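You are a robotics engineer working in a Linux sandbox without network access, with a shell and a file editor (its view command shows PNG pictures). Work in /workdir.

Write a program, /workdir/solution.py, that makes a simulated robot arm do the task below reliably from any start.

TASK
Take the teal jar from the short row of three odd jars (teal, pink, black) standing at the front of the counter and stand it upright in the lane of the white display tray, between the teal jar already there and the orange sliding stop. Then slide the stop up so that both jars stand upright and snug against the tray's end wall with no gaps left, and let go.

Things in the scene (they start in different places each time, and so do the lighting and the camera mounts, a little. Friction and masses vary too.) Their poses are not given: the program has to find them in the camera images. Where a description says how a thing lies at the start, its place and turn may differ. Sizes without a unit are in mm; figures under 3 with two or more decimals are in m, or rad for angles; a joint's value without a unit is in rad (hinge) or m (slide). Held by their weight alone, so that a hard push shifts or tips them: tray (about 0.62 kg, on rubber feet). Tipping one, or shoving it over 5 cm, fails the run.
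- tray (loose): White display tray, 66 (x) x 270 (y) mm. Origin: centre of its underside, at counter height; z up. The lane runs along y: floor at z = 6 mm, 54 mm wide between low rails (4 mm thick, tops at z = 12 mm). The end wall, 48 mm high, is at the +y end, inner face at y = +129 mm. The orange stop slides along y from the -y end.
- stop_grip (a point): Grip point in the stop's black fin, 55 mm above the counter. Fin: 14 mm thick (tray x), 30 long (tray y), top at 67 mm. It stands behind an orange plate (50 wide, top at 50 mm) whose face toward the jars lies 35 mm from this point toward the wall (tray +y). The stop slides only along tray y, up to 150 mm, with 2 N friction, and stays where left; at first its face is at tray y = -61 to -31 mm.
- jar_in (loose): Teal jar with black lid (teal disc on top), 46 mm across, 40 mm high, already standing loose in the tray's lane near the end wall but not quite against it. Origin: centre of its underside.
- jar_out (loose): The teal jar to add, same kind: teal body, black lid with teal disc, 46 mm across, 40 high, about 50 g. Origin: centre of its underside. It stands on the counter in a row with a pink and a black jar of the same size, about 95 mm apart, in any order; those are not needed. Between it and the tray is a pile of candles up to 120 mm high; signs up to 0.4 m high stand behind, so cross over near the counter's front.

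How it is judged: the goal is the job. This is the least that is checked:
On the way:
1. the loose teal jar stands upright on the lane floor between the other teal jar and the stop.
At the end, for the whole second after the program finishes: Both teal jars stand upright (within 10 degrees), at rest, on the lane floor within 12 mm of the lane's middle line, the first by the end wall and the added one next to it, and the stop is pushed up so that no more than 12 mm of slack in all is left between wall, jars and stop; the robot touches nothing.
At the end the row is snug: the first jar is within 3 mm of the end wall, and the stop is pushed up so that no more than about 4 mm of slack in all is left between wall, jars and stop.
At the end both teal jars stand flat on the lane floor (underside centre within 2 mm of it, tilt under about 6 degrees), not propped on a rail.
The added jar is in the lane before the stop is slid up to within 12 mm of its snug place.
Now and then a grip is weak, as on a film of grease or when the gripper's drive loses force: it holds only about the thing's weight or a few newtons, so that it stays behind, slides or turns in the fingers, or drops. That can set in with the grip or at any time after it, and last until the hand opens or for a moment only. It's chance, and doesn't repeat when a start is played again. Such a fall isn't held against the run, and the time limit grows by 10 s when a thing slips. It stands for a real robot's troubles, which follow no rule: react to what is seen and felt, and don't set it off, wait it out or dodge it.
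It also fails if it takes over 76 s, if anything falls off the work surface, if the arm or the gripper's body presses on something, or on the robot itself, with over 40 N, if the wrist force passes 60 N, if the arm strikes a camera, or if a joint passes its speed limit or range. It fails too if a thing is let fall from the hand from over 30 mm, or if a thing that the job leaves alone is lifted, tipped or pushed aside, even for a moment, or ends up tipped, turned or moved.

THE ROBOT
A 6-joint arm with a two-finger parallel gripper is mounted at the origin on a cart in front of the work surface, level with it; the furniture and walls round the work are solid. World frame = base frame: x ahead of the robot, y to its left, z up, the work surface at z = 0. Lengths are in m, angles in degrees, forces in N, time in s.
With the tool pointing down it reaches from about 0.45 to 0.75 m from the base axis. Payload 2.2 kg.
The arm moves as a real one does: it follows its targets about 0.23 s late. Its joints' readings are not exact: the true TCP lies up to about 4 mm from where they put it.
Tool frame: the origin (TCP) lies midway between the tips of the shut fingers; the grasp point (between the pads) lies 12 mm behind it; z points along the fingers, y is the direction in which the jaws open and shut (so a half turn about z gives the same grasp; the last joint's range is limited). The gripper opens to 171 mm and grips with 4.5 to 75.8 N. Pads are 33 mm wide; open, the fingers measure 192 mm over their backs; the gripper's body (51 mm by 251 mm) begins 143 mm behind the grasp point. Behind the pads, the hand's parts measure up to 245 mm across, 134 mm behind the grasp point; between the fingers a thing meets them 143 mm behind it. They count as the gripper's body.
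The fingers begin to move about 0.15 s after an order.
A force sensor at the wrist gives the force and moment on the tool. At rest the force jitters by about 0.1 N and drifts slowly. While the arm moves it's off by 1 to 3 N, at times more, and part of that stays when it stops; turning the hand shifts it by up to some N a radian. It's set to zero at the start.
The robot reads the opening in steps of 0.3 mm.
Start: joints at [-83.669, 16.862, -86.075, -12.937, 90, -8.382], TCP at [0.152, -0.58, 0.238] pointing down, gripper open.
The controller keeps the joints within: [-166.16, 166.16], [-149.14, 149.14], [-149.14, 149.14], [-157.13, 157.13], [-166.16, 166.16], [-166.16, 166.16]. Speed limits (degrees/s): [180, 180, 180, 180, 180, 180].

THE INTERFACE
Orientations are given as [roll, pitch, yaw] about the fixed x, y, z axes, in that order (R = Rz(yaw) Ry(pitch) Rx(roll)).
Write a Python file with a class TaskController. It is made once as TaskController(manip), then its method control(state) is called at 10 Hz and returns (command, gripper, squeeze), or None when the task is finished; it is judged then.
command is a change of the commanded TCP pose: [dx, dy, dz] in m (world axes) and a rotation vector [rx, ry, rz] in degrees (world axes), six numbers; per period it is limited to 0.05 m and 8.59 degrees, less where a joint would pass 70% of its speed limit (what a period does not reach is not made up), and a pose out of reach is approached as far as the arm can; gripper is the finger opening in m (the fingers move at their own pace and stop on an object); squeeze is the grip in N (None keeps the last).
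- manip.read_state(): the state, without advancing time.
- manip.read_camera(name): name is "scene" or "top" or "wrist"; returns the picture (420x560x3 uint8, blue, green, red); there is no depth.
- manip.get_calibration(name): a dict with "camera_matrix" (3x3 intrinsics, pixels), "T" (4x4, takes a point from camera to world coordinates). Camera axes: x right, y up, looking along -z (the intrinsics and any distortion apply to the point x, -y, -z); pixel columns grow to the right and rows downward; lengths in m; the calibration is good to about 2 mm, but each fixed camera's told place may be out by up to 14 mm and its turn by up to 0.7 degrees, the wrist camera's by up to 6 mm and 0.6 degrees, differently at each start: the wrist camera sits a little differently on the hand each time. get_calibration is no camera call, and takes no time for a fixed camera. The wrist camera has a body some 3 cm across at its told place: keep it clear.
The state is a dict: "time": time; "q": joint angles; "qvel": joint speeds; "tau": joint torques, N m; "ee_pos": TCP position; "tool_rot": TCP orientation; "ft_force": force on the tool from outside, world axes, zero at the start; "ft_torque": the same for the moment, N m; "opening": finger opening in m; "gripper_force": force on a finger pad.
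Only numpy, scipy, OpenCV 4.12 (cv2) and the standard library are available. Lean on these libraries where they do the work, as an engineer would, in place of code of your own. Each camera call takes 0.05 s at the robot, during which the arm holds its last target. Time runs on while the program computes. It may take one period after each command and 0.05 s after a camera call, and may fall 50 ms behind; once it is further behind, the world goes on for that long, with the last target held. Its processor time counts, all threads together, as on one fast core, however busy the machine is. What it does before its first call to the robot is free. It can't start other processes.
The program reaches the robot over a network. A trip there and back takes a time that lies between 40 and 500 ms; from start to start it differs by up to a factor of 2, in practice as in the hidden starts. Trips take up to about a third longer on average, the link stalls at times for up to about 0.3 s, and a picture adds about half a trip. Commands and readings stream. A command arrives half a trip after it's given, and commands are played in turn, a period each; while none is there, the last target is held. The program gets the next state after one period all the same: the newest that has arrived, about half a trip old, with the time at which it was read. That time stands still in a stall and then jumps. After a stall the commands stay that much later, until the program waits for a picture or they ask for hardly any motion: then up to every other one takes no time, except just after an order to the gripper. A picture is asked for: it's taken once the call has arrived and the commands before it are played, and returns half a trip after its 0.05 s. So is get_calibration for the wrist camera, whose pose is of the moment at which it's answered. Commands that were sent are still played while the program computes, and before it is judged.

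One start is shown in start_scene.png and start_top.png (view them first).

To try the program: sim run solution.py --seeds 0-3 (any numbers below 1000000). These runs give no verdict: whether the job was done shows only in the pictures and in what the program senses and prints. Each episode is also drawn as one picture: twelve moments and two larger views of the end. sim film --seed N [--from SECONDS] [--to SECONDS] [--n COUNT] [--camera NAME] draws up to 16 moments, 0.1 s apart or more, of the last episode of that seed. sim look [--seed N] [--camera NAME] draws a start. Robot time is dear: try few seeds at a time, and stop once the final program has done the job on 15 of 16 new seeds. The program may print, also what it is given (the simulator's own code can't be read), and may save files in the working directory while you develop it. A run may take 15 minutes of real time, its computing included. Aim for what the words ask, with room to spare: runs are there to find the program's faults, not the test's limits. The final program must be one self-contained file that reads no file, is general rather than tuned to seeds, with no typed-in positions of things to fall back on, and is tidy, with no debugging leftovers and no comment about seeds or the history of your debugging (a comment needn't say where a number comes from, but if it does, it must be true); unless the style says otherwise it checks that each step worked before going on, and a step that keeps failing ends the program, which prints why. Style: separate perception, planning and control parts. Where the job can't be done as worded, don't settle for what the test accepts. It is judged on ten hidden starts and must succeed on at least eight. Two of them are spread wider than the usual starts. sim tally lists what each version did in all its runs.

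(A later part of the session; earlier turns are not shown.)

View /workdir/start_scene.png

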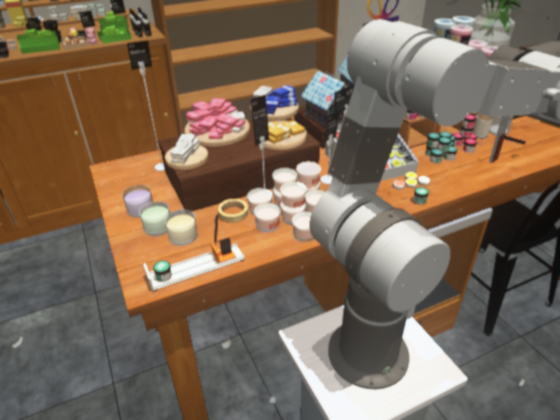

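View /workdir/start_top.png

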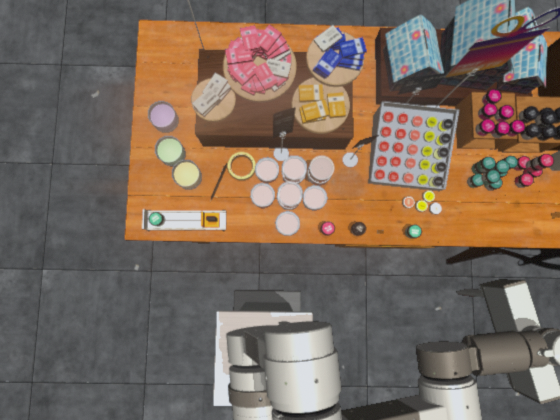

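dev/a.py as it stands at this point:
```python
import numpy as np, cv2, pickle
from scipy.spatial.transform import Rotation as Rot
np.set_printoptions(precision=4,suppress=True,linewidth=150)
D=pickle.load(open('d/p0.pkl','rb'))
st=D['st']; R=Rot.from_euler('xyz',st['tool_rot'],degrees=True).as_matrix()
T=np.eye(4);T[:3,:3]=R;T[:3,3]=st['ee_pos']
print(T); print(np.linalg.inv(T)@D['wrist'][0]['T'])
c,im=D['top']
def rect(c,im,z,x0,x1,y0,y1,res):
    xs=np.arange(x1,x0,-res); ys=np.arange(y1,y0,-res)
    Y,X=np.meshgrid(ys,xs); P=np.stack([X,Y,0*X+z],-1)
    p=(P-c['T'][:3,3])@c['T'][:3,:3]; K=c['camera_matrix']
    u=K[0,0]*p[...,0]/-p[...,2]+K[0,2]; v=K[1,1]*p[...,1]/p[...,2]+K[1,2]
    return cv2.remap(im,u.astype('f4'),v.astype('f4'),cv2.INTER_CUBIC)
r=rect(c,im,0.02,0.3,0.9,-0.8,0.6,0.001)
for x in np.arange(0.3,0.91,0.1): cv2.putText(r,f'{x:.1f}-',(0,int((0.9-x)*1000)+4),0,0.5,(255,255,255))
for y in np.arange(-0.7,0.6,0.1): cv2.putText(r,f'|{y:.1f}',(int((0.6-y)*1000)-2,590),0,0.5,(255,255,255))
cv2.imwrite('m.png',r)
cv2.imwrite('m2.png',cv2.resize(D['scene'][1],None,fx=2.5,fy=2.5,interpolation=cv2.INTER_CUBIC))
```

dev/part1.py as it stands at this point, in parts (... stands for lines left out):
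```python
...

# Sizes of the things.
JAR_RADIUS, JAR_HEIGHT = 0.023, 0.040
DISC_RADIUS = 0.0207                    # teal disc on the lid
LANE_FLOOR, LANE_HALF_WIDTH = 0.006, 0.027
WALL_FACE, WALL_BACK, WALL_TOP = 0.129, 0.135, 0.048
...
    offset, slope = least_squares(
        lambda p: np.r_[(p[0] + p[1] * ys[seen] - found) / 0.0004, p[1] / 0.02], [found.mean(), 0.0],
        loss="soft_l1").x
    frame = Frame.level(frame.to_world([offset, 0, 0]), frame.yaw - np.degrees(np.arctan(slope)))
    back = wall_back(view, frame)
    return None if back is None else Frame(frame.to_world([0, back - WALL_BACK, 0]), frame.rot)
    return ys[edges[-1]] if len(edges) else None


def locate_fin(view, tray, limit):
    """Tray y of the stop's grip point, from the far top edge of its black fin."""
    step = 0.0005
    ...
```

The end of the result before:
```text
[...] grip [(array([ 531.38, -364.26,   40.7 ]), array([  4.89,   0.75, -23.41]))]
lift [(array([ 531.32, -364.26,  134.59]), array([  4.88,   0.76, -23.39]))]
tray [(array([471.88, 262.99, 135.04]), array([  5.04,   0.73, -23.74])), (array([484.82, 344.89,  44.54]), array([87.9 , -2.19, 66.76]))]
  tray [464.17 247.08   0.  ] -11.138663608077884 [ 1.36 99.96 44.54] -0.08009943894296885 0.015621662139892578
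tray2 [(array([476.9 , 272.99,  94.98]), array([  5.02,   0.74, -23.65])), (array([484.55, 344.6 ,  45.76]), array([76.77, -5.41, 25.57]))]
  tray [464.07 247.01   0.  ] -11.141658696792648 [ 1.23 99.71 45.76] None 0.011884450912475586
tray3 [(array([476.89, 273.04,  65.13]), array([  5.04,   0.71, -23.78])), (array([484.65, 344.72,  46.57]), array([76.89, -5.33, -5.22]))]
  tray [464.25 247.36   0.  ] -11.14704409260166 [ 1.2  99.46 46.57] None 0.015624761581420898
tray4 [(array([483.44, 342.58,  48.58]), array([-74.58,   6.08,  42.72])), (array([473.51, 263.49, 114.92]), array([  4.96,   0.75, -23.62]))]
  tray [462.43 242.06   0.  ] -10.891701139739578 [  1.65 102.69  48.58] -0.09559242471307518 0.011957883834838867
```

```bash
cd /workdir; sed -i 's/DISC_RADIUS = 0.0207 /DISC_RADIUS = 0.02015/' dev/part1.py
python3 - <<'E'
s=open('dev/part1.py').read()
a=s.index("    frame = Frame.level(frame.to_world([offset, 0, 0])"); b=s.index("def locate_fin")
s=s[:a]+'''    lane = Frame.level(frame.to_world([offset, 0, 0]), frame.yaw - np.degrees(np.arctan(slope)))
    return locate_wall(view, lane, first_jar)


def locate_wall(view, lane, first_jar):
    """Tray frame, from a frame on the lane's centre line and the end wall's far top edge."""
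    step = 0.00025
    ys = lane.to_local(first_jar)[1] + np.arange(JAR_RADIUS, JAR_RADIUS + 0.06, step)
    white = np.median(view.rectify(lane, np.linspace(-0.024, 0.024, 17), ys, WALL_TOP).min(2), axis=0)
    fall = -ndimage.gaussian_filter1d(white, 3.0, order=1)
    before = np.roll(ndimage.minimum_filter1d(white, 9), 10)
    after = np.roll(ndimage.maximum_filter1d(white, 13), -12)
    is_edge = (before > 1.3 * after + 5) & (before > 0.4 * white.max()) & (fall == ndimage.maximum_filter1d(fall, 13))
    edges = np.flatnonzero(is_edge[16:-20]) + 16
    return Frame(lane.to_world([0, ys[edges[-1]] - WALL_BACK, 0]), lane.rot) if len(edges) else None


'''+s[b:]
open('dev/part1.py','w').write(s)
E
cat > dev/part2.py <<'E'


# ================================================================ planning

GRASP_HEIGHT = 0.016                    # TCP above the jar's underside: keeps the tips over the rails
JAR_OPENING, FIN_OPENING, WIDE_OPENING = 0.062, 0.040, 0.171
CROSSING_X = 0.45                       # line along the counter's front on which the hand crosses
SIGN_LINE_X = 0.63                      # the hand keeps in front of the tall signs
HAND_RADIUS = 0.13
HAND_OUTLINE = np.array([[0.026, 0.126, 0], [0.026, -0.126, 0], [-0.026, 0.126, 0], [-0.026, -0.126, 0],
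                         [0.09, -0.04, 0], [0.09, 0.0, 0]])     # body and camera, in the tool frame
LAST_JOINT_RANGE, WRIST_OFFSET = 158.0, 0.087
CRUISE_Z = CLUTTER_TOP + GRASP_HEIGHT + 0.014
SNUG_FIN_Y = WALL_FACE - 4 * JAR_RADIUS - FIN_TO_FACE


@dataclass(frozen=True)
class Pose:
    """A tool pose. yaw is not wrapped, so it also says which way the last joint is wound."""
    pos: np.ndarray
    yaw: float
    lean: float = 0.0                   # turn about the jaw axis, away from pointing down

    @property
    def frame(self):
        return Frame(self.pos, Rotation.from_euler("yxz", [self.lean, 180, self.yaw], degrees=True))

    def at(self, z):
        return replace(self, pos=at_height(self.pos, z))

    def moved(self, shift):
        return replace(self, pos=self.pos + shift)


def in_free_zone(pos):
    """The nearest place within reach where the hand can turn clear of the signs."""
    x = min(pos[0], SIGN_LINE_X - HAND_RADIUS)
    return np.array([max(x, np.sqrt(max(MIN_REACH ** 2 - pos[1] ** 2, 0))), pos[1], pos[2]])


def last_joint(pose):
    x, y, _ = pose.pos
    return np.degrees(np.arctan2(y, x) - np.arcsin(WRIST_OFFSET / np.hypot(x, y))) - pose.yaw


def viewing_pose(point, yaw, z, mount):
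    """The pose that puts the wrist camera as nearly over a point as is safe."""
    offset = Pose(np.zeros(3), yaw).frame.to_world(mount.pos)
    return Pose(in_free_zone(at_height(point - offset, z)), yaw)


def tray_pose(tray, y, z):
    """Over the lane, jaws across it, camera on the side of the end wall."""
    return Pose(tray.to_world([0, y, z]), tray.yaw + 90)


def finger_clearance(pose, clearance):
    """Least distance from the open fingers, which thicken upwards, to other things."""
    x, y = np.meshgrid(np.linspace(-0.017, 0.017, 7), JAR_OPENING / 2 + np.linspace(0.002, 0.02, 5))
    finger = np.c_[x.ravel(), y.ravel(), np.zeros(x.size)]
    return clearance(pose.frame.to_world(np.vstack([finger, -finger]))).min()


def plan_grasp(lid, clearance, seen_yaw, tray):
    """The grasp from above with room for the fingers and the least turning afterwards."""
    def cost(pose):
        overreach = pose.frame.to_world(HAND_OUTLINE)[:, 0].max() - SIGN_LINE_X
        room = finger_clearance(pose, clearance)
        same_side = max(0.0, 60 - abs(pose.yaw - seen_yaw))     # a second view from there calibrates poorly
        return (-min(room, 0.018) - 2 * min(room, 0.005) + max(overreach, 0)
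                + 2e-5 * abs(pose.yaw - tray.yaw - 90) + 1e-4 * same_side)

    pos = lid.centre + (GRASP_HEIGHT - JAR_HEIGHT) * UP
    poses = (Pose(pos, yaw) for yaw in np.arange(-220.0, 200.0, 4))
    best = min((p for p in poses if abs(last_joint(p)) < LAST_JOINT_RANGE), key=cost)
    if finger_clearance(best, clearance) < -0.004:
        raise StepFailed("there is no room for the fingers round the jar")
    return best


def plan_transit(start, goal):
    """Waypoints over the clutter: turn only in the free zone, cross near the counter's front."""
    z = max(CRUISE_Z, goal.pos[2])
    first, last = in_free_zone(at_height(start.pos, z)), in_free_zone(at_height(goal.pos, z))
    points = [first, last]
    if flat_distance(first, last) > 0.2:
        points[1:1] = [in_free_zone([CROSSING_X, first[1] + share * (last[1] - first[1]), z])
                       for share in (0.2, 0.5, 0.8)]
    run = np.r_[0, np.cumsum(np.linalg.norm(np.diff(points, axis=0), axis=1) + 1e-6)]
    path = [Pose(p, start.yaw + s * (goal.yaw - start.yaw), start.lean + s * (goal.lean - start.lean))
            for p, s in zip(points, run / run[-1])]
    return path + [goal.at(z), goal]


def plan_place(tray, first_jar, fin_y):
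    """Where the added jar's underside goes: in the gap, a little short of the first jar."""
    far = tray.to_local(first_jar)[1] - 2 * JAR_RADIUS
    near = fin_y + FIN_TO_FACE + JAR_RADIUS
    if far < near + 0.004:
        raise StepFailed("there is no room in the lane between the first jar and the stop")
    return tray.to_world([0, max(far - 0.014, (far + near) / 2), LANE_FLOOR])


def jar_underside(lid):
    """The point under a jar's middle at the height of its lowest edge."""
    tilt = np.radians(lid.tilt)
    drop = JAR_HEIGHT / 2 * np.cos(tilt) + JAR_RADIUS * np.sin(tilt)
    return lid.centre - JAR_HEIGHT / 2 * lid.normal - drop * UP


def stands_in_lane(tray, lid, first_jar):
    x, y, z = tray.to_local(lid.centre)
    return (abs(x) < LANE_HALF_WIDTH - JAR_RADIUS + 0.0015 and -0.04 < y < tray.to_local(first_jar)[1]
            and abs(z - first_jar[2]) < 0.004 and lid.tilt < 5)


def row_gaps(tray, first_jar, second_jar):
    """Gaps from the wall to the first jar and from the first jar to the second."""
    return (WALL_FACE - tray.to_local(first_jar)[1] - JAR_RADIUS,
            flat_distance(first_jar, second_jar) - 2 * JAR_RADIUS)


def time_path(poses, speed, turn_rate, period):
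    """Poses one period apart along a path, with the starts, corners and stops eased."""
    knots = np.array([[*p.pos, p.yaw, p.lean] for p in poses])
    steps = np.diff(knots, axis=0)
    durations = np.maximum(np.linalg.norm(steps[:, :3], axis=1) / speed,
                           np.linalg.norm(steps[:, 3:], axis=1) / turn_rate)
    times = np.r_[0, np.cumsum(durations + 1e-9)]
    ease = int(np.clip(round(speed / 0.06), 1, 5))
    clock = np.linspace(0, times[-1], int(np.ceil(times[-1] / period)) + 1)
    clock = np.pad(clock, ease - 1, mode="edge")
    columns = [np.convolve(np.interp(clock, times, k), np.ones(ease) / ease, "valid") for k in knots.T]
    return [Pose(row[:3], row[3], row[4]) for row in np.transpose(columns)[1:]]


# ================================================================= control

PERIOD = 0.1
FAST, MEDIUM, SLOW, CREEP = 0.28, 0.12, 0.04, 0.007       # m/s
TURN_RATE = 70.0
SQUEEZE = 20.0
JAR_HELD_OPENING = 0.040                # the fingers are nearer than this only if the jar has gone
ATTEMPTS = 4


class Arm:
    """Motion, gripper and camera primitives. The generators yield one command a period."""

    def __init__(self, manip):
        self.manip = manip
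        self.state = manip.read_state()
        self.target = Pose(np.array(self.state["ee_pos"]), float(self.state["tool_rot"][2]))
        self.opening, self.squeeze = WIDE_OPENING, SQUEEZE
        calibration = manip.get_calibration("wrist")
        self.matrix = np.array(calibration["camera_matrix"])
        self.mount = self.tool.inverse() * Frame.from_matrix(np.array(calibration["T"]))

    @property
    def tool(self):
        return Frame(np.array(self.state["ee_pos"]),
                     Rotation.from_euler("xyz", self.state["tool_rot"], degrees=True))

    @property
    def force(self):
        return np.array(self.state["ft_force"])

    def look(self):
        image = self.manip.read_camera("wrist").astype(np.float32)
        self.state = self.manip.read_state()
        return View(image, self.matrix, self.tool * self.mount, self.tool)

    def look_from_top(self):
        calibration = self.manip.get_calibration("top")
        return View(self.manip.read_camera("top").astype(np.float32), np.array(calibration["camera_matrix"]),
                    Frame.from_matrix(np.array(calibration["T"])))

    def command(self, pose):
        turn = (pose.frame.rot * self.target.frame.rot.inv()).as_rotvec(degrees=True)
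        change = np.r_[pose.pos - self.target.pos, turn]
        self.target = pose
        return change, self.opening, self.squeeze

    def wait(self, periods):
        for _ in range(periods):
            yield self.command(self.target)

    def follow(self, path, speed, stop=lambda: False):
        """Send a path; returns whether it was sent to its end before stop() held."""
        for pose in time_path([self.target, *path], speed, TURN_RATE, PERIOD):
            if stop():
                return False
            yield self.command(pose)
        return True

    def settle(self, tolerance=0.0012):
        """Wait until the arm has come to rest at its target, or for long at rest elsewhere."""
        began = resting_since = self.state["time"]
        while self.state["time"] < began + 4.0:
            before = self.state
            yield from self.wait(1)
            elapsed = self.state["time"] - before["time"]
            if elapsed <= 0:
                continue
            moving = np.linalg.norm(self.tool.pos - before["ee_pos"]) > 0.004 * elapsed + 5e-5
            if moving or np.abs(self.state["qvel"]).max() > 1.5:
                resting_since = self.state["time"]
            elif (np.linalg.norm(self.tool.pos - self.target.pos) < tolerance
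                  or self.state["time"] > resting_since + 1.3):
                return

    def move(self, path, speed, stop=lambda: False):
        done = yield from self.follow(path, speed, stop)
        yield from self.settle()
        return done and not stop()

    def transit(self, goal, stop=lambda: False):
        """Rise straight up, then go over the clutter to a pose."""
        if self.target.pos[2] < CRUISE_Z - 0.01:
            if not (yield from self.follow([self.target.at(CRUISE_Z)], FAST, stop)):
                return False
        return (yield from self.move(plan_transit(self.target, goal), FAST, stop))

    def synchronise(self):
        """Take the resting arm's reading as its target, which cannot be read directly."""
        yield from self.settle(tolerance=0.004)
        yield from self.wait(2)
        self.target = replace(self.target, pos=self.tool.pos)

    def grip(self, opening):
        """Set the fingers and wait until they get there or hold something."""
        self.opening = opening
        closing, began = opening < self.state["opening"], self.state["time"]
        while self.state["time"] < began + 3.0:
            yield from self.wait(1)
            if abs(self.state["opening"] - opening) < 0.002:
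                return
            if closing and self.state["gripper_force"] > 0.8 * self.squeeze:
                return


class Job:
    """The job's steps. Each one checks its result and is repeated a few times if it failed."""

    def __init__(self, arm):
        self.arm = arm
        self.tray = None
        self.calibrated = False

    def run(self):
        self.tray, jar = survey_counter(self.arm.look_from_top())
        yield from self.approach(jar)
        for _ in range(ATTEMPTS):
            if (yield from self.add_jar(jar)):
                break
            jar = yield from self.find_loose_jar()
        else:
            raise StepFailed("the jar could not be stood in the lane")
        for _ in range(ATTEMPTS):
            if (yield from self.close_row()):
                return
        raise StepFailed("the stop could not be slid up snug")

    def jar_gone(self):
        return self.arm.state["opening"] < JAR_HELD_OPENING

    def approach(self, jar):
        arm = self.arm
        view = viewing_pose(jar, arm.target.yaw, CRUISE_Z + 0.01, arm.mount)
        halfway = arm.target.moved(at_height(view.pos - arm.target.pos, 0) / 2)
        yield from arm.follow([halfway, view], FAST)
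        yield from arm.synchronise()

    def see_jar(self, near, within):
        for _ in range(3):
            view = self.arm.look()
            lid = nearest_lid(find_lids(view), near, within)
            if lid is not None:
                return view, lid
        raise StepFailed("the wrist camera does not show the teal jar where it was expected")

    def held_lid(self, lids):
        grasped = self.arm.tool.to_world([0, 0, GRASP_HEIGHT - JAR_HEIGHT])
        return next((lid for lid in lids if np.linalg.norm(lid.centre - grasped) < 0.03), None)

    def add_jar(self, jar):
        if not (yield from self.pick(jar)):
            return False
        return (yield from self.place())

    def pick(self, jar):
        arm = self.arm
        first = self.see_jar(jar, 0.06)
        grasp = plan_grasp(first[1], clearance_map(*first), arm.target.yaw, self.tray)
        arm.opening = JAR_OPENING
        yield from arm.transit(grasp.at(CLUTTER_TOP + 0.015))
        view, lid = self.see_jar(first[1].centre, 0.03)
        if not self.calibrated:
            arm.mount, self.calibrated = calibrate_mount(arm.mount, [first, (view, lid)]), True
            lid = locate_lid(replace(view, camera=view.tool * arm.mount), lid.rim)
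            self.tray = Frame(self.tray.pos + at_height(lid.centre - jar, 0), self.tray.rot)
        grasp = replace(grasp, pos=lid.centre + (GRASP_HEIGHT - JAR_HEIGHT) * UP)
        rest = arm.force
        yield from arm.follow([grasp.at(arm.target.pos[2] - 0.01)], MEDIUM)
        if not (yield from arm.move([grasp], MEDIUM, lambda: np.linalg.norm(arm.force - rest) > 8)):
            print("the fingers met something on the way down")
            return False
        yield from arm.grip(JAR_HELD_OPENING - 0.008)
        yield from arm.move([grasp.moved(0.015 * UP)], SLOW * 2)
        held = None if self.jar_gone() else self.held_lid(find_lids(arm.look()))
        if held is None or held.tilt > 8 or held.centre[2] < lid.centre[2] + 0.011:
            print("the jar did not come up with the hand")
            if not self.jar_gone():
                yield from arm.move([grasp.moved(0.001 * UP) if held is None else
                                     arm.target.moved((lid.centre[2] - held.centre[2]) * UP)], SLOW)
            return False
        off_centre = arm.tool.to_local(held.centre)[1]      # a held jar is midway between the jaws
        arm.mount = Frame(arm.mount.pos - [0, off_centre, 0], arm.mount.rot)
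        return True

    def see_tray(self, line=True):
        """Update the tray; returns the picture, the first jar's lid centre and the other lids."""
        for _ in range(3):
            view = self.arm.look()
            lids = find_lids(view)
            low = [lid for lid in lids if abs(lid.centre[2] - LANE_FLOOR - JAR_HEIGHT) < 0.012]
            first = nearest_lid(low, self.tray.to_world([0, WALL_FACE - JAR_RADIUS, 0]), 0.07)
            if first is None:
                continue
            centre = view.on_plane(view.project(first.centre), (LANE_FLOOR + JAR_HEIGHT) * UP)
            tray = (locate_tray if line else locate_wall)(view, self.tray, centre)
            if tray is not None:
                self.tray = tray
                return view, at_height(centre, first.centre[2]), [lid for lid in lids if lid is not first]
        raise StepFailed("the wrist camera does not show the tray with its jar")

    def survey_pose(self):
        return tray_pose(self.tray, -0.02, 0.12)

    def place(self):
        arm = self.arm
        if not (yield from arm.transit(self.survey_pose(), self.jar_gone)):
            print("the jar dropped on the way to the tray")
            return False
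        view, first, lids = self.see_tray()
        spot = plan_place(self.tray, first, -0.066)
        for clear in (FIN_TOP - 0.005, 0.014):
            held = self.held_lid(lids)
            if held is None:
                print("the jar is not upright in the hand")
                return False
            shift = spot - jar_underside(held)
            pose = Pose(arm.tool.pos + shift, self.tray.yaw + 90)
            if clear > 0.02:
                if not (yield from arm.move([pose.moved(clear * UP), pose.moved(0.016 * UP)], MEDIUM, self.jar_gone)):
                    print("the jar dropped over the tray")
                    return False
                lids = find_lids(arm.look())
        rest = arm.force[2]
        touching = lambda: arm.force[2] - rest > 2.5
        yield from arm.follow([pose.moved(0.012 * UP), pose.moved(0.003 * UP)], SLOW, touching)
        yield from arm.move([pose.moved(-0.0015 * UP)], CREEP, touching)
        print("down", arm.force[2] - rest, (arm.tool.pos - pose.pos) * 1e3)
        yield from arm.grip(JAR_OPENING - 0.004)
        yield from arm.move([arm.target.at(0.08), self.survey_pose()], MEDIUM)
        view, first, lids = self.see_tray()
        return any(stands_in_lane(self.tray, lid, first) for lid in lids)

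    def find_loose_jar(self):
        arm = self.arm
        yield from arm.grip(JAR_OPENING)
        yield from arm.move([arm.target.at(CRUISE_Z + 0.03)], MEDIUM)
        yield from arm.grip(WIDE_OPENING)
        lids = find_lids(arm.look())
        first = self.tray.to_world([0, WALL_FACE - JAR_RADIUS, 0])
        lid = nearest_lid([l for l in lids if flat_distance(l.centre, first) > 0.035], arm.tool.pos, 0.3)
        if lid is None:
            raise StepFailed("the jar is lost")
        return lid.centre

    def see_row(self, line):
        view, first, lids = self.see_tray(line)
        second = next((lid for lid in lids if stands_in_lane(self.tray, lid, first)), None)
        if second is None:
            raise StepFailed("the added jar no longer stands in the lane")
        return view, first, second.centre

    def see_fin(self, view, second):
        fin_y = locate_fin(view, self.tray, self.tray.to_local(second)[1] - JAR_RADIUS)
        if fin_y is None:
            raise StepFailed("the wrist camera does not show the stop's fin")
        return fin_y

    def close_row(self):
        arm = self.arm
        view, first, second = self.see_row(False)
        fin_y = self.see_fin(view, second)
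        print("fin", fin_y, row_gaps(self.tray, first, second), self.tray.to_local(second))
        grip_z = FIN_GRIP_Z - PAD_DEPTH
        arm.opening = FIN_OPENING
        yield from arm.move([tray_pose(self.tray, fin_y, FIN_TOP + 0.025), tray_pose(self.tray, fin_y, grip_z)], MEDIUM)
        rest = arm.force
        yield from arm.grip(0.0)
        along = heading(self.tray.yaw + 90)
        blocked = lambda: (rest - arm.force) @ along > 9
        yield from arm.move([tray_pose(self.tray, max(fin_y, SNUG_FIN_Y - 0.004), grip_z)], SLOW, blocked)
        for _ in range(3):
            gaps = row_gaps(self.tray, *self.see_row(False)[1:])
            print("gaps", np.array(gaps) * 1e3, (rest - arm.force) @ along, self.tray.pos)
            if max(gaps) < 0.0008:
                break
            yield from arm.move([arm.target.moved((sum(gaps) + 0.001) * along)], CREEP, blocked)
        yield from arm.grip(FIN_OPENING)
        yield from arm.move([arm.target.at(FIN_TOP + 0.025), self.survey_pose()], MEDIUM)
        view, first, second = self.see_row(False)
        gaps = row_gaps(self.tray, first, second)
        slack = SNUG_FIN_Y - self.see_fin(view, second)
        print("end", np.array(gaps) * 1e3, slack * 1e3, self.tray.pos)
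        return max(gaps) < 0.0015 and slack < 0.0025


class TaskController:
    def __init__(self, manip):
        self.arm = Arm(manip)
        self.steps = Job(self.arm).run()

    def control(self, state):
        self.arm.state = state
        try:
            return next(self.steps, None)
        except StepFailed as reason:
            print(f"Stopped: {reason}.")
            return None
E
cat > dev/wrap.py <<'E'


# ---- development logging wrapper
import pickle, os, time as _time, builtins
np.set_printoptions(precision=4,suppress=True,linewidth=150)
_TC=TaskController
class _M:
    def __init__(s,m): s.m=m; s.shots=[]; s.arm=None
    def read_state(s): return s.m.read_state()
    def get_calibration(s,n): return s.m.get_calibration(n)
    def read_camera(s,n):
        im=s.m.read_camera(n); s.shots.append((n,im,s.m.read_state(),(s.arm.mount.pos,s.arm.mount.rot.as_quat()),s.arm.matrix if n=='wrist' else s.m.get_calibration(n))); return im
class TaskController(_TC):
    def __init__(s,m):
        s.M=_M(m); super().__init__(s.M); s.M.arm=s.arm; s.log=[]; s.told=s.arm.mount
        globals()['print']=lambda *a: builtins.print(f"[{s.arm.state['time']:.1f}]",*a)
    def control(s,st):
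        try: r=super().control(st)
        except Exception:
            import traceback; builtins.print(traceback.format_exc()); r=None
        if 'hook' in globals(): r=hook(s,st,r)
        s.log.append((st,r,s.arm.target.pos))
        if r is None or (st['time']>74 and not hasattr(s,'dumped')):
            s.dumped=1
            k=f"{int(abs(s.told.pos[0])*1e7)%100000:05d}"
            print('log',k,'mount corr',(s.arm.mount.pos-s.told.pos)*1e3)
            pickle.dump((s.M.shots,s.log),open(f'/workdir/d/run_{k}.pkl','wb'))
        return r
E
cat dev/part1.py dev/part2.py > solution.py; cat solution.py dev/wrap.py > dev/logged.py; sim run dev/logged.py --seeds 0
```

```text
seed 0: ran (34.2 s, 0.05 s of it while the program computed)
  peaks (forces smoothed over 0.04 s; joint_speed as a share of its limit): {'wrist_N': 14.78, 'joint_speed': 0.38}
  printed:
    [19.7] down 11.36088637149309 [2.1007 1.1807 0.5449]
    [22.7] fin -0.09317694026231767 (np.float64(0.005499999999999998), 0.010948368938051664) [0.0006 0.0436 0.0478]
    [28.7] gaps [4.4816 0.4612] 2.3086267628320103 [0.4625 0.2443 0.    ]
    [30.4] gaps [-0.9096  0.4237] 7.584571711972986 [0.4627 0.2452 0.    ]
    [32.8] end [-0.      0.4976] 0.3128758966922801 [0.4629 0.246  0.    ]
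    [32.8] log 91972 mount corr [ 3.7407 -1.5058 -1.3771]
seed 0 drawn, picture: /workdir/pics/film_3_0.png
1 run
```

View /workdir/pics/film_3_0.png

```bash
cd /workdir; cat > dev/show.py <<'E'
import sys,pickle,cv2,numpy as np
np.set_printoptions(precision=1,suppress=True,linewidth=150)
S,L=pickle.load(open(f'd/run_{sys.argv[1]}.pkl','rb'))
I=[]
for n,im,st,m,K in S:
    im=im.copy();cv2.putText(im,f"{st['time']:.1f}",(5,410),0,0.7,(0,255,255),2);I.append(im)
I=I[-16:]
c=3 if len(I)<=12 else 4
while len(I)%c: I.append(I[0]*0)
cv2.imwrite('m.png',np.vstack([np.hstack(I[r:r+c]) for r in range(0,len(I),c)]))
if len(sys.argv)>2:
  for st,r,p in L:
    if float(sys.argv[2])<=st['time']<=float(sys.argv[3]): print(f"{st['time']:.2f}",st['ee_pos']*1e3,p*1e3,f"{st['opening']*1e3:.1f} {st['gripper_force']:.1f}",st['ft_force'],None if r is None else r[1])
E
python3 dev/show.py 91972 16.5 32
```

View /workdir/m.png

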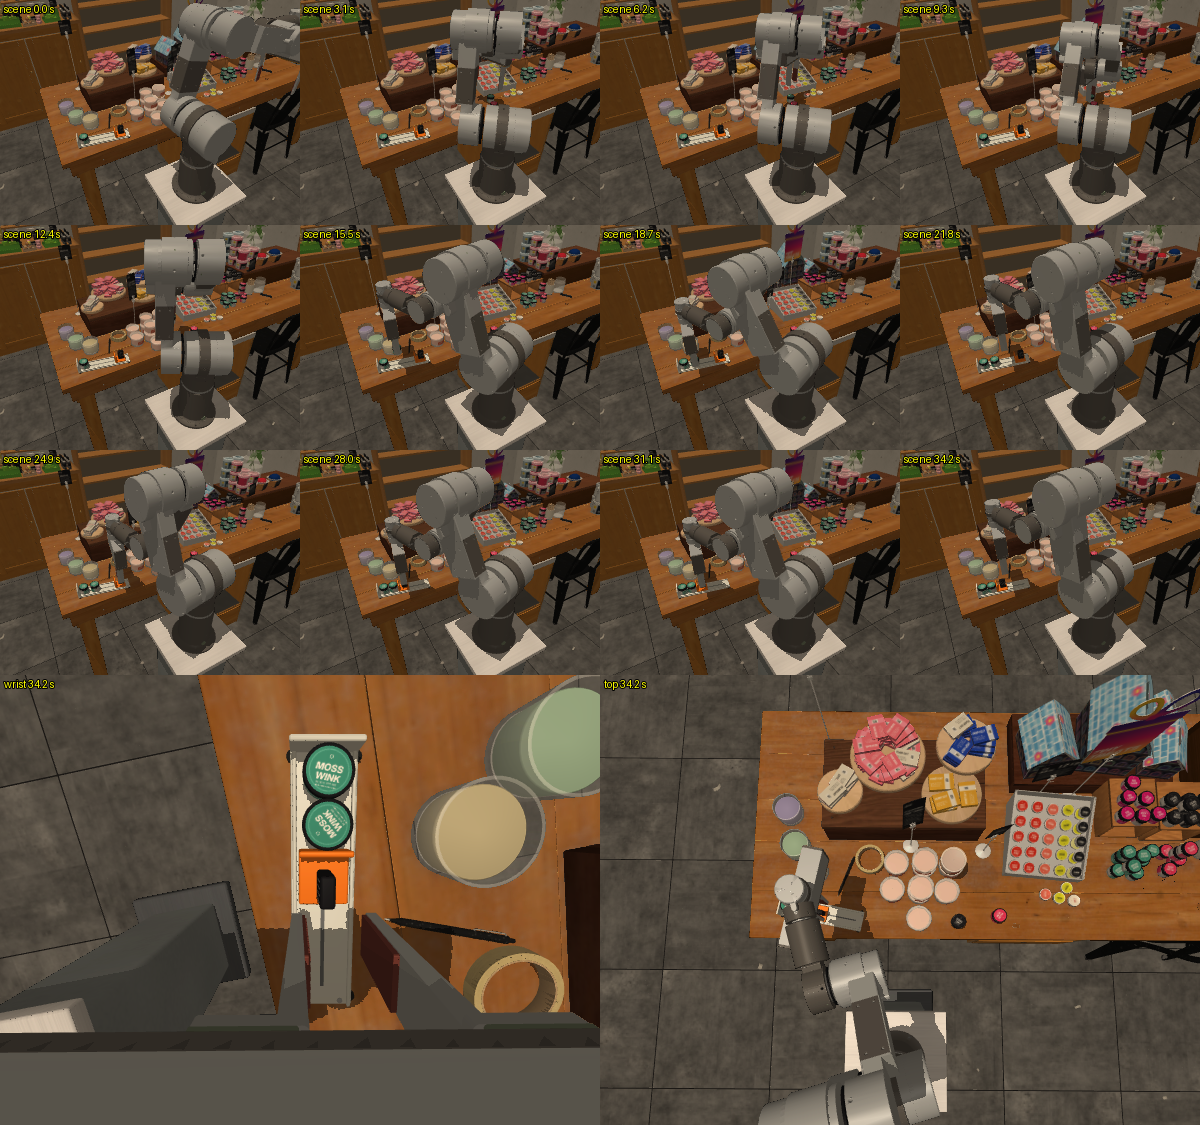

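```text
16.53 [471.  286.3  38. ] [470.5 286.   37.4] 45.4 20.0 [-0.6 -0.9 -0.5] 0.032
16.64 [470.9 286.2  37.7] [470.4 286.   34.1] 45.4 20.0 [-0.5 -0.9 -0.6] 0.032
16.96 [470.6 286.2  37.3] [470.4 286.   30.9] 45.4 20.0 [-0.5 -1.  -0.7] 0.032
17.06 [470.7 286.2  37.3] [470.4 286.   27.7] 45.4 20.0 [-0.5 -1.1 -0.5] 0.032
17.14 [471.  286.3  36.9] [470.4 286.   24.4] 45.4 20.0 [-0.3 -0.7 -0. ] 0.032
17.27 [470.6 286.2  33.7] [470.4 286.   23.8] 45.4 20.0 [-0.3 -1.2 -0.6] 0.032
17.34 [470.4 286.1  31.8] [470.4 286.   23.1] 45.4 20.0 [-0.6 -1.3 -1. ] 0.032
17.48 [470.5 286.2  28.1] [470.4 286.   22.5] 45.4 20.0 [-0.2 -0.9 -1.1] 0.032
17.57 [470.2 286.1  25.6] [470.4 286.   21.9] 45.4 20.0 [-0.8 -0.5 -1.8] 0.032
17.67 [470.4 286.1  24.3] [470.4 286.   21.2] 45.4 20.0 [-0.9 -1.1 -1. ] 0.032
17.76 [470.6 286.2  23.7] [470.4 286.   20.6] 45.4 20.0 [-0.9 -1.  -0.8] 0.032
17.85 [470.6 286.2  23. ] [470.4 286.   19.9] 45.4 20.0 [-0.6 -0.7 -0.9] 0.032
17.95 [470.6 286.3  22.3] [470.4 286.   19.9] 45.4 20.0 [-0.6 -0.6 -0.5] 0.032
18.06 [471.1 286.5  22. ] [470.4 286.   19.9] 45.4 20.0 [-1.3 -1.3  3.5] 0.032
18.18 [471.8 286.8  22. ] [470.4 286.   19.9] 45.4 20.0 [-1.8 -1.6  7.1] 0.032
18.27 [472.2 287.   22. ] [470.4 286.   19.9] 45.4 20.0 [-2.3 -1.7  9.1] 0.032
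18.37 [472.4 287.1  22. ] [470.4 286.   19.9] 45.4 20.0 [-2.4 -1.9 10.1] 0.032
18.38 [472.4 287.1  22. ] [470.4 286.   19.9] 45.4 20.0 [-2.4 -1.8 10.1] 0.032
18.57 [472.5 287.2  22. ] [470.4 286.   19.9] 45.4 20.0 [-2.6 -1.9 10.7] 0.032
18.65 [472.5 287.2  22. ] [470.4 286.   19.9] 45.4 20.0 [-2.4 -1.8 10.4] 0.032
18.77 [472.5 287.2  22. ] [470.4 286.   19.9] 45.4 20.0 [-2.6 -2.  10.6] 0.032
18.87 [472.5 287.2  22. ] [470.4 286.   19.9] 45.4 20.0 [-2.5 -2.  10.7] 0.032
18.96 [472.5 287.2  22. ] [470.4 286.   19.9] 45.4 20.0 [-2.6 -2.  10.7] 0.032
19.07 [472.5 287.2  22. ] [470.4 286.   19.9] 45.4 20.0 [-2.6 -2.1 10.7] 0.032
19.16 [472.5 287.2  22. ] [470.4 286.   19.9] 45.4 20.0 [-2.6 -2.  10.7] 0.032
19.26 [472.5 287.2  22. ] [470.4 286.   19.9] 45.4 20.0 [-2.6 -1.9 10.7] 0.032
19.37 [472.5 287.2  22. ] [470.4 286.   19.9] 45.4 20.0 [-2.7 -2.  10.7] 0.032
19.46 [472.5 287.2  22. ] [470.4 286.   19.9] 45.4 20.0 [-2.7 -2.  10.8] 0.032
19.57 [472.5 287.2  22. ] [470.4 286.   19.9] 45.4 20.0 [-2.6 -2.1 10.8] 0.032
19.67 [472.5 287.2  22. ] [470.4 286.   19.9] 45.4 20.0 [-2.7 -1.9 10.6] 0.057999999999999996
19.76 [472.5 287.2  22. ] [470.4 286.   19.9] 45.4 20.0 [-2.6 -1.9 10.6] 0.057999999999999996
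19.87 [472.5 287.2  22. ] [470.4 286.   19.9] 45.4 20.0 [-2.6 -2.1 10.7] 0.057999999999999996
19.97 [472.5 287.2  22. ] [470.4 286.   19.9] 45.4 20.0 [-2.5 -2.  10.8] 0.057999999999999996
20.07 [470.6 286.2  19.9] [470.4 286.   19.9] 51.5 0.0 [-0.8 -1.7 -1.9] 0.057999999999999996
20.15 [470.5 286.3  19.8] [470.4 286.   25.5] 56.7 0.0 [-0.2 -0.9  0.4] 0.057999999999999996
20.26 [470.3 286.2  19.6] [470.4 286.   36.7] 57.9 0.0 [-0.5 -0.8 -0.3] 0.057999999999999996
20.37 [470.4 286.2  19.6] [470.4 286.   47.8] 57.9 0.0 [-0.5 -1.2  0.2] 0.057999999999999996
20.47 [469.9 286.   19.3] [470.4 286.   59. ] 57.9 0.0 [-0.3 -1.  -0.2] 0.057999999999999996
20.55 [468.5 285.4  20.2] [470.4 286.   70.1] 57.9 0.0 [-0.6 -1.2 -1.4] 0.057999999999999996
20.67 [468.9 285.6  28.5] [469.9 283.2  79.7] 57.9 0.0 [-0.3 -1.1 -1.4] 0.057999999999999996
20.77 [470.6 286.3  40.4] [468.4 275.8  86.7] 57.9 0.0 [-1.  -1.5  0.2] 0.057999999999999996
20.85 [470.7 286.4  48.4] [466.6 266.6  92.8] 57.9 0.0 [-0.4 -1.4  0.5] 0.057999999999999996
20.96 [470.6 286.3  60. ] [464.8 257.4  98.8] 57.9 0.0 [-0.1 -1.4  0. ] 0.057999999999999996
21.07 [470.3 285.2  71.3] [463.1 248.2 104.9] 57.9 0.0 [-0.1 -0.9  0.3] 0.057999999999999996
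21.18 [470.2 280.4  81.3] [461.3 239.  110.9] 57.9 0.0 [-0.1 -1.   0.7] 0.057999999999999996
21.25 [469.1 275.   86.6] [459.5 229.8 117. ] 57.9 0.0 [ 0.5 -0.9  0.3] 0.057999999999999996
21.36 [467.  266.   93.5] [458.6 225.2 120. ] 57.9 0.0 [-0.6 -0.8  0.8] 0.057999999999999996
21.44 [465.6 258.7  98.9] [458.6 225.2 120. ] 57.9 0.0 [-1.  -0.8  0.3] 0.057999999999999996
21.57 [463.4 247.4 106.7] [458.6 225.2 120. ] 57.9 0.0 [-0.3 -0.2 -0.6] 0.057999999999999996
21.65 [462.1 240.  111.8] [458.6 225.2 120. ] 57.9 0.0 [-0.8 -0.4  0.1] 0.057999999999999996
21.77 [460.7 232.  117.2] [458.6 225.2 120. ] 57.9 0.0 [-0.3 -0.8  1. ] 0.057999999999999996
21.87 [459.7 228.5 118.9] [458.6 225.2 120. ] 57.9 0.0 [-0.3 -1.2  0.8] 0.057999999999999996
21.97 [458.9 226.8 119.1] [458.6 225.2 120. ] 57.9 0.0 [-0.7 -0.9  0.1] 0.057999999999999996
22.06 [458.6 226.1 119.2] [458.6 225.2 120. ] 57.9 0.0 [-0.6 -1.   0.1] 0.057999999999999996
22.15 [458.5 225.8 119.4] [457.5 219.9 117.9] 57.9 0.0 [-0.7 -0.9 -0.2] 0.04
22.79 [458.7 225.4 119.9] [455.5 209.3 113.8] 57.9 0.0 [-0.5 -0.9 -0.1] 0.04
22.90 [458.6 225.3 119.8] [453.4 198.7 109.7] 57.9 0.0 [-0.4 -0.3  0.2] 0.04
22.98 [458.1 223.9 119.1] [451.3 188.1 105.5] 56.4 0.0 [-1.  -0.5 -0.2] 0.04
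23.08 [457.4 218.6 117.2] [449.2 177.4 101.4] 45.1 0.0 [-0.9 -0.7  0.7] 0.04
23.18 [455.8 210.7 114.1] [447.2 166.8  97.2] 40.6 0.0 [-1.4 -0.3 -0.6] 0.04
23.28 [454.1 201.3 110.5] [445.3 157.5  92.2] 40.0 0.0 [-1.  -1.5 -0.1] 0.04
23.39 [452.3 191.3 106.7] [444.5 153.4  83.5] 40.0 0.0 [-0.5 -0.6  0.2] 0.04
23.50 [450.4 180.6 102.7] [444.5 153.4  71.9] 40.0 0.0 [-0.8  0.1 -0.5] 0.04
23.59 [448.7 171.5  98.8] [444.5 153.4  60.4] 40.0 0.0 [ 0.6 -0.9  0.4] 0.04
23.69 [447.7 163.3  94.3] [444.5 153.4  48.8] 40.0 0.0 [-2.3 -1.7  0.8] 0.04
23.78 [447.3 158.3  87.8] [444.5 153.4  43. ] 40.0 0.0 [ 0.3 -0.9  1.1] 0.04
23.89 [446.6 155.5  77.1] [444.5 153.4  43. ] 40.0 0.0 [-0.6 -1.2  0.2] 0.04
23.99 [446.3 154.3  66.1] [444.5 153.4  43. ] 40.0 0.0 [-0.6 -1.2  0. ] 0.04
24.06 [445.8 153.8  58.8] [444.5 153.4  43. ] 40.0 0.0 [-0.9 -0.8 -1.3] 0.04
24.06 [445.8 153.8  58.8] [444.5 153.4  43. ] 40.0 0.0 [-0.9 -0.8 -1.3] 0.04
24.06 [445.8 153.8  58.8] [444.5 153.4  43. ] 40.0 0.0 [-0.9 -0.8 -1.3] 0.04
24.39 [445.5 153.5  44.7] [444.5 153.4  43. ] 40.0 0.0 [-0.5 -1.1  0.1] 0.04
24.49 [445.4 153.5  44.2] [444.5 153.4  43. ] 40.0 0.0 [-0.6 -1.2  0.1] 0.04
24.59 [445.2 153.4  43.7] [444.5 153.4  43. ] 40.0 0.0 [-0.4 -0.9  0.4] 0.04
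24.69 [445.  153.4  43.4] [444.5 153.4  43. ] 40.0 0.0 [-0.7 -0.9  0.1] 0.0
24.79 [444.9 153.4  43.2] [444.5 153.4  43. ] 40.0 0.0 [-0.8 -1.   0.1] 0.0
24.88 [444.8 153.4  43.1] [444.5 153.4  43. ] 40.0 0.0 [-0.7 -0.8  0.1] 0.0
24.99 [444.8 153.4  43. ] [444.5 153.4  43. ] 40.0 0.0 [-0.8 -1.1  0.1] 0.0
25.10 [444.7 153.4  42.9] [444.5 153.4  43. ] 32.0 0.0 [-0.8 -1.1  0.1] 0.0
25.19 [444.7 153.4  42.9] [444.5 153.4  43. ] 21.0 0.0 [-0.6 -0.9  0. ] 0.0
25.29 [444.8 153.3  43. ] [445.3 157.3  43. ] 14.0 20.0 [ 0.3 -1.2 -0.3] 0.0
25.39 [444.8 153.3  43. ] [446.1 161.2  43. ] 14.0 20.0 [ 0.1 -1.3 -0.6] 0.0
25.49 [444.8 153.3  43. ] [446.8 165.1  43. ] 14.0 20.0 [ 0.4 -1.2 -0.8] 0.0
25.57 [444.8 153.3  43. ] [447.6 168.9  43. ] 14.0 20.0 [ 0.  -2.5  0.6] 0.0
25.68 [445.1 155.   43. ] [448.4 172.8  43. ] 14.0 20.0 [-0.6 -3.4  1.1] 0.0
25.78 [445.8 158.1  42.9] [449.2 176.7  43. ] 14.0 20.0 [-0.4 -3.   1.7] 0.0
25.78 [445.8 158.1  42.9] [449.9 180.6  43. ] 14.0 20.0 [-0.4 -3.   1.7] 0.0
25.99 [447.3 165.9  42.9] [450.7 184.5  43. ] 14.0 20.0 [-0.4 -3.5  2. ] 0.0
26.10 [448.1 169.7  42.9] [451.5 188.4  43. ] 14.0 20.0 [ 0.5 -3.4  2. ] 0.0
26.18 [448.5 171.8  42.9] [452.2 192.3  43. ] 14.0 20.0 [ 0.4 -3.7  1.2] 0.0
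26.28 [449.1 174.9  42.9] [453.  196.2  43. ] 14.0 20.0 [ 0.6 -3.3  1.1] 0.0
26.38 [449.7 178.2  42.9] [453.8 200.   43. ] 14.0 20.0 [ 1.1 -4.4  1.5] 0.0
26.49 [450.6 182.6  42.9] [454.5 203.9  43. ] 14.0 20.0 [ 1.1 -3.5  1.8] 0.0
26.58 [451.3 186.1  42.9] [455.3 207.8  43. ] 14.0 20.0 [ 1.2 -3.9  1.5] 0.0
26.69 [452.1 190.3  42.9] [456.1 211.7  43. ] 14.0 20.0 [ 1.3 -3.3  1.4] 0.0
26.79 [452.9 194.1  42.9] [456.9 215.6  43. ] 14.0 20.0 [ 1.1 -3.7  1.3] 0.0
26.89 [453.6 198.   42.9] [457.6 219.5  43. ] 14.0 20.0 [ 1.6 -3.3  1.2] 0.0
26.92 [453.8 199.   42.9] [458.4 223.4  43. ] 14.0 20.0 [ 1.8 -3.5  1.3] 0.0
26.92 [453.8 199.   42.9] [459.2 227.3  43. ] 14.0 20.0 [ 1.8 -3.5  1.3] 0.0
27.18 [455.9 209.4  42.9] [459.9 231.2  43. ] 14.0 20.0 [ 2.1 -3.9  2. ] 0.0
27.28 [456.6 212.7  42.9] [460.7 235.   43. ] 14.0 20.0 [ 2.8 -3.8  1.3] 0.0
27.39 [457.2 215.9  42.9] [461.5 238.9  43. ] 14.0 20.0 [ 2.6 -3.9  1.2] 0.0
27.49 [457.9 219.4  42.9] [462.2 242.8  43. ] 14.0 20.0 [ 2.8 -3.5  2.1] 0.0
27.59 [458.5 223.2  42.9] [462.2 242.8  43. ] 14.0 20.0 [ 2.2 -3.3  2.4] 0.0
27.68 [459.2 226.7  42.9] [462.2 242.8  43. ] 14.0 20.0 [ 2.1 -4.1  1.7] 0.0
27.79 [460.  230.9  42.9] [462.2 242.8  43. ] 14.0 20.0 [ 2.3 -3.6  2.7] 0.0
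27.89 [460.8 234.7  42.9] [462.2 242.8  43. ] 14.0 20.0 [ 2.5 -4.1  2.8] 0.0
27.99 [461.6 238.6  42.9] [462.2 242.8  43. ] 14.0 20.0 [ 2.4 -3.6  2.7] 0.0
28.09 [462.  241.   42.9] [462.2 242.8  43. ] 14.0 20.0 [ 2.8 -3.6  2.9] 0.0
28.19 [462.2 242.   42.9] [462.2 242.8  43. ] 14.0 20.0 [ 2.5 -3.9  2.9] 0.0
28.28 [462.3 242.4  42.9] [462.4 243.5  43. ] 14.0 20.0 [ 2.6 -3.9  2.8] 0.0
28.82 [462.4 242.9  42.9] [462.5 244.1  43. ] 14.0 20.0 [ 3.  -4.   2.5] 0.0
28.93 [462.4 242.9  42.9] [462.6 244.8  43. ] 14.0 20.0 [ 3.2 -4.1  2.6] 0.0
29.02 [462.4 243.2  42.9] [462.8 245.4  43. ] 14.0 20.0 [ 3.  -3.9  3.2] 0.0
29.12 [462.4 243.7  42.9] [462.9 246.1  43. ] 14.0 20.0 [ 2.9 -4.   3.1] 0.0
29.23 [462.6 244.3  42.9] [463.  246.7  43. ] 14.0 20.0 [ 2.4 -4.4  3.1] 0.0
29.32 [462.7 244.9  42.9] [463.1 247.4  43. ] 14.0 20.0 [ 2.7 -4.1  3.5] 0.0
29.42 [462.8 245.4  42.9] [463.3 248.   43. ] 14.0 20.0 [ 2.5 -4.1  3.6] 0.0
29.50 [462.9 245.9  42.9] [463.4 248.7  43. ] 14.0 20.0 [ 2.4 -3.7  3.4] 0.0
29.62 [463.  246.6  42.9] [463.4 248.7  43. ] 14.0 20.0 [ 2.1 -3.7  3.2] 0.0
29.73 [463.1 246.8  42.8] [463.4 248.7  43. ] 14.0 20.0 [-1.3 -7.   8.3] 0.0
29.82 [463.2 246.8  42.8] [463.4 248.7  43. ] 14.0 20.0 [-4.3 -9.1 12.3] 0.0
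29.93 [463.3 247.4  42.8] [463.4 248.7  43. ] 14.0 20.0 [-2.3 -7.8  9.3] 0.0
30.02 [463.4 247.6  42.8] [463.4 248.7  43. ] 14.0 20.0 [-2.7 -8.1 10.1] 0.04
30.48 [463.4 247.8  42.8] [463.4 248.7  43. ] 14.0 20.0 [-2.6 -8.3 10.1] 0.04
30.59 [463.4 247.8  42.8] [463.4 248.7  43. ] 14.0 20.0 [-2.5 -8.2 10.1] 0.04
30.68 [462.6 249.3  42.3] [463.4 248.7  43. ] 15.9 0.8 [ 1.1 -2.   1.4] 0.04
30.78 [460.9 250.4  41.3] [463.4 248.7  43. ] 27.8 0.0 [-0.7 -0.3 -0.2] 0.04
30.88 [461.2 249.9  41.4] [463.4 248.7  43. ] 37.8 0.0 [-0.7 -0.8  0.1] 0.04
30.98 [461.7 249.6  41.6] [463.4 248.7  48.3] 39.6 0.0 [-0.7 -1.2  0.3] 0.04
31.07 [462.3 249.6  42. ] [463.4 248.7  59. ] 40.0 0.0 [-0.5 -1.1  0.2] 0.04
31.18 [462.6 249.2  42.1] [463.4 248.7  69.7] 40.0 0.0 [-0.4 -0.9  0. ] 0.04
31.27 [462.8 249.   43. ] [463.4 248.7  80.4] 40.0 0.0 [-0.2 -0.7 -0.9] 0.04
31.38 [462.5 248.7  48. ] [463.1 247.2  90.6] 40.0 0.0 [-0.8 -1.  -1.3] 0.04
31.48 [463.3 248.9  56.2] [462.2 242.5  99.5] 40.0 0.0 [-0.7 -0.8  0.3] 0.04
31.58 [464.  249.1  67.1] [460.8 235.7 107.7] 40.0 0.0 [-1.  -1.  -0.2] 0.04
31.68 [464.  248.8  77.3] [459.5 229.  115.9] 40.0 0.0 [-0.2 -0.2 -0.2] 0.04
31.78 [463.7 247.1  87.3] [458.8 225.6 120. ] 40.0 0.0 [ 0.3 -0.1  0.1] 0.04
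31.82 [463.5 246.   90.5] [458.8 225.6 120. ] 40.0 0.0 [ 0.3 -0.3  0.2] 0.04
31.82 [463.5 246.   90.5] [458.8 225.6 120. ] 40.0 0.0 [ 0.3 -0.3  0.2] 0.04
```

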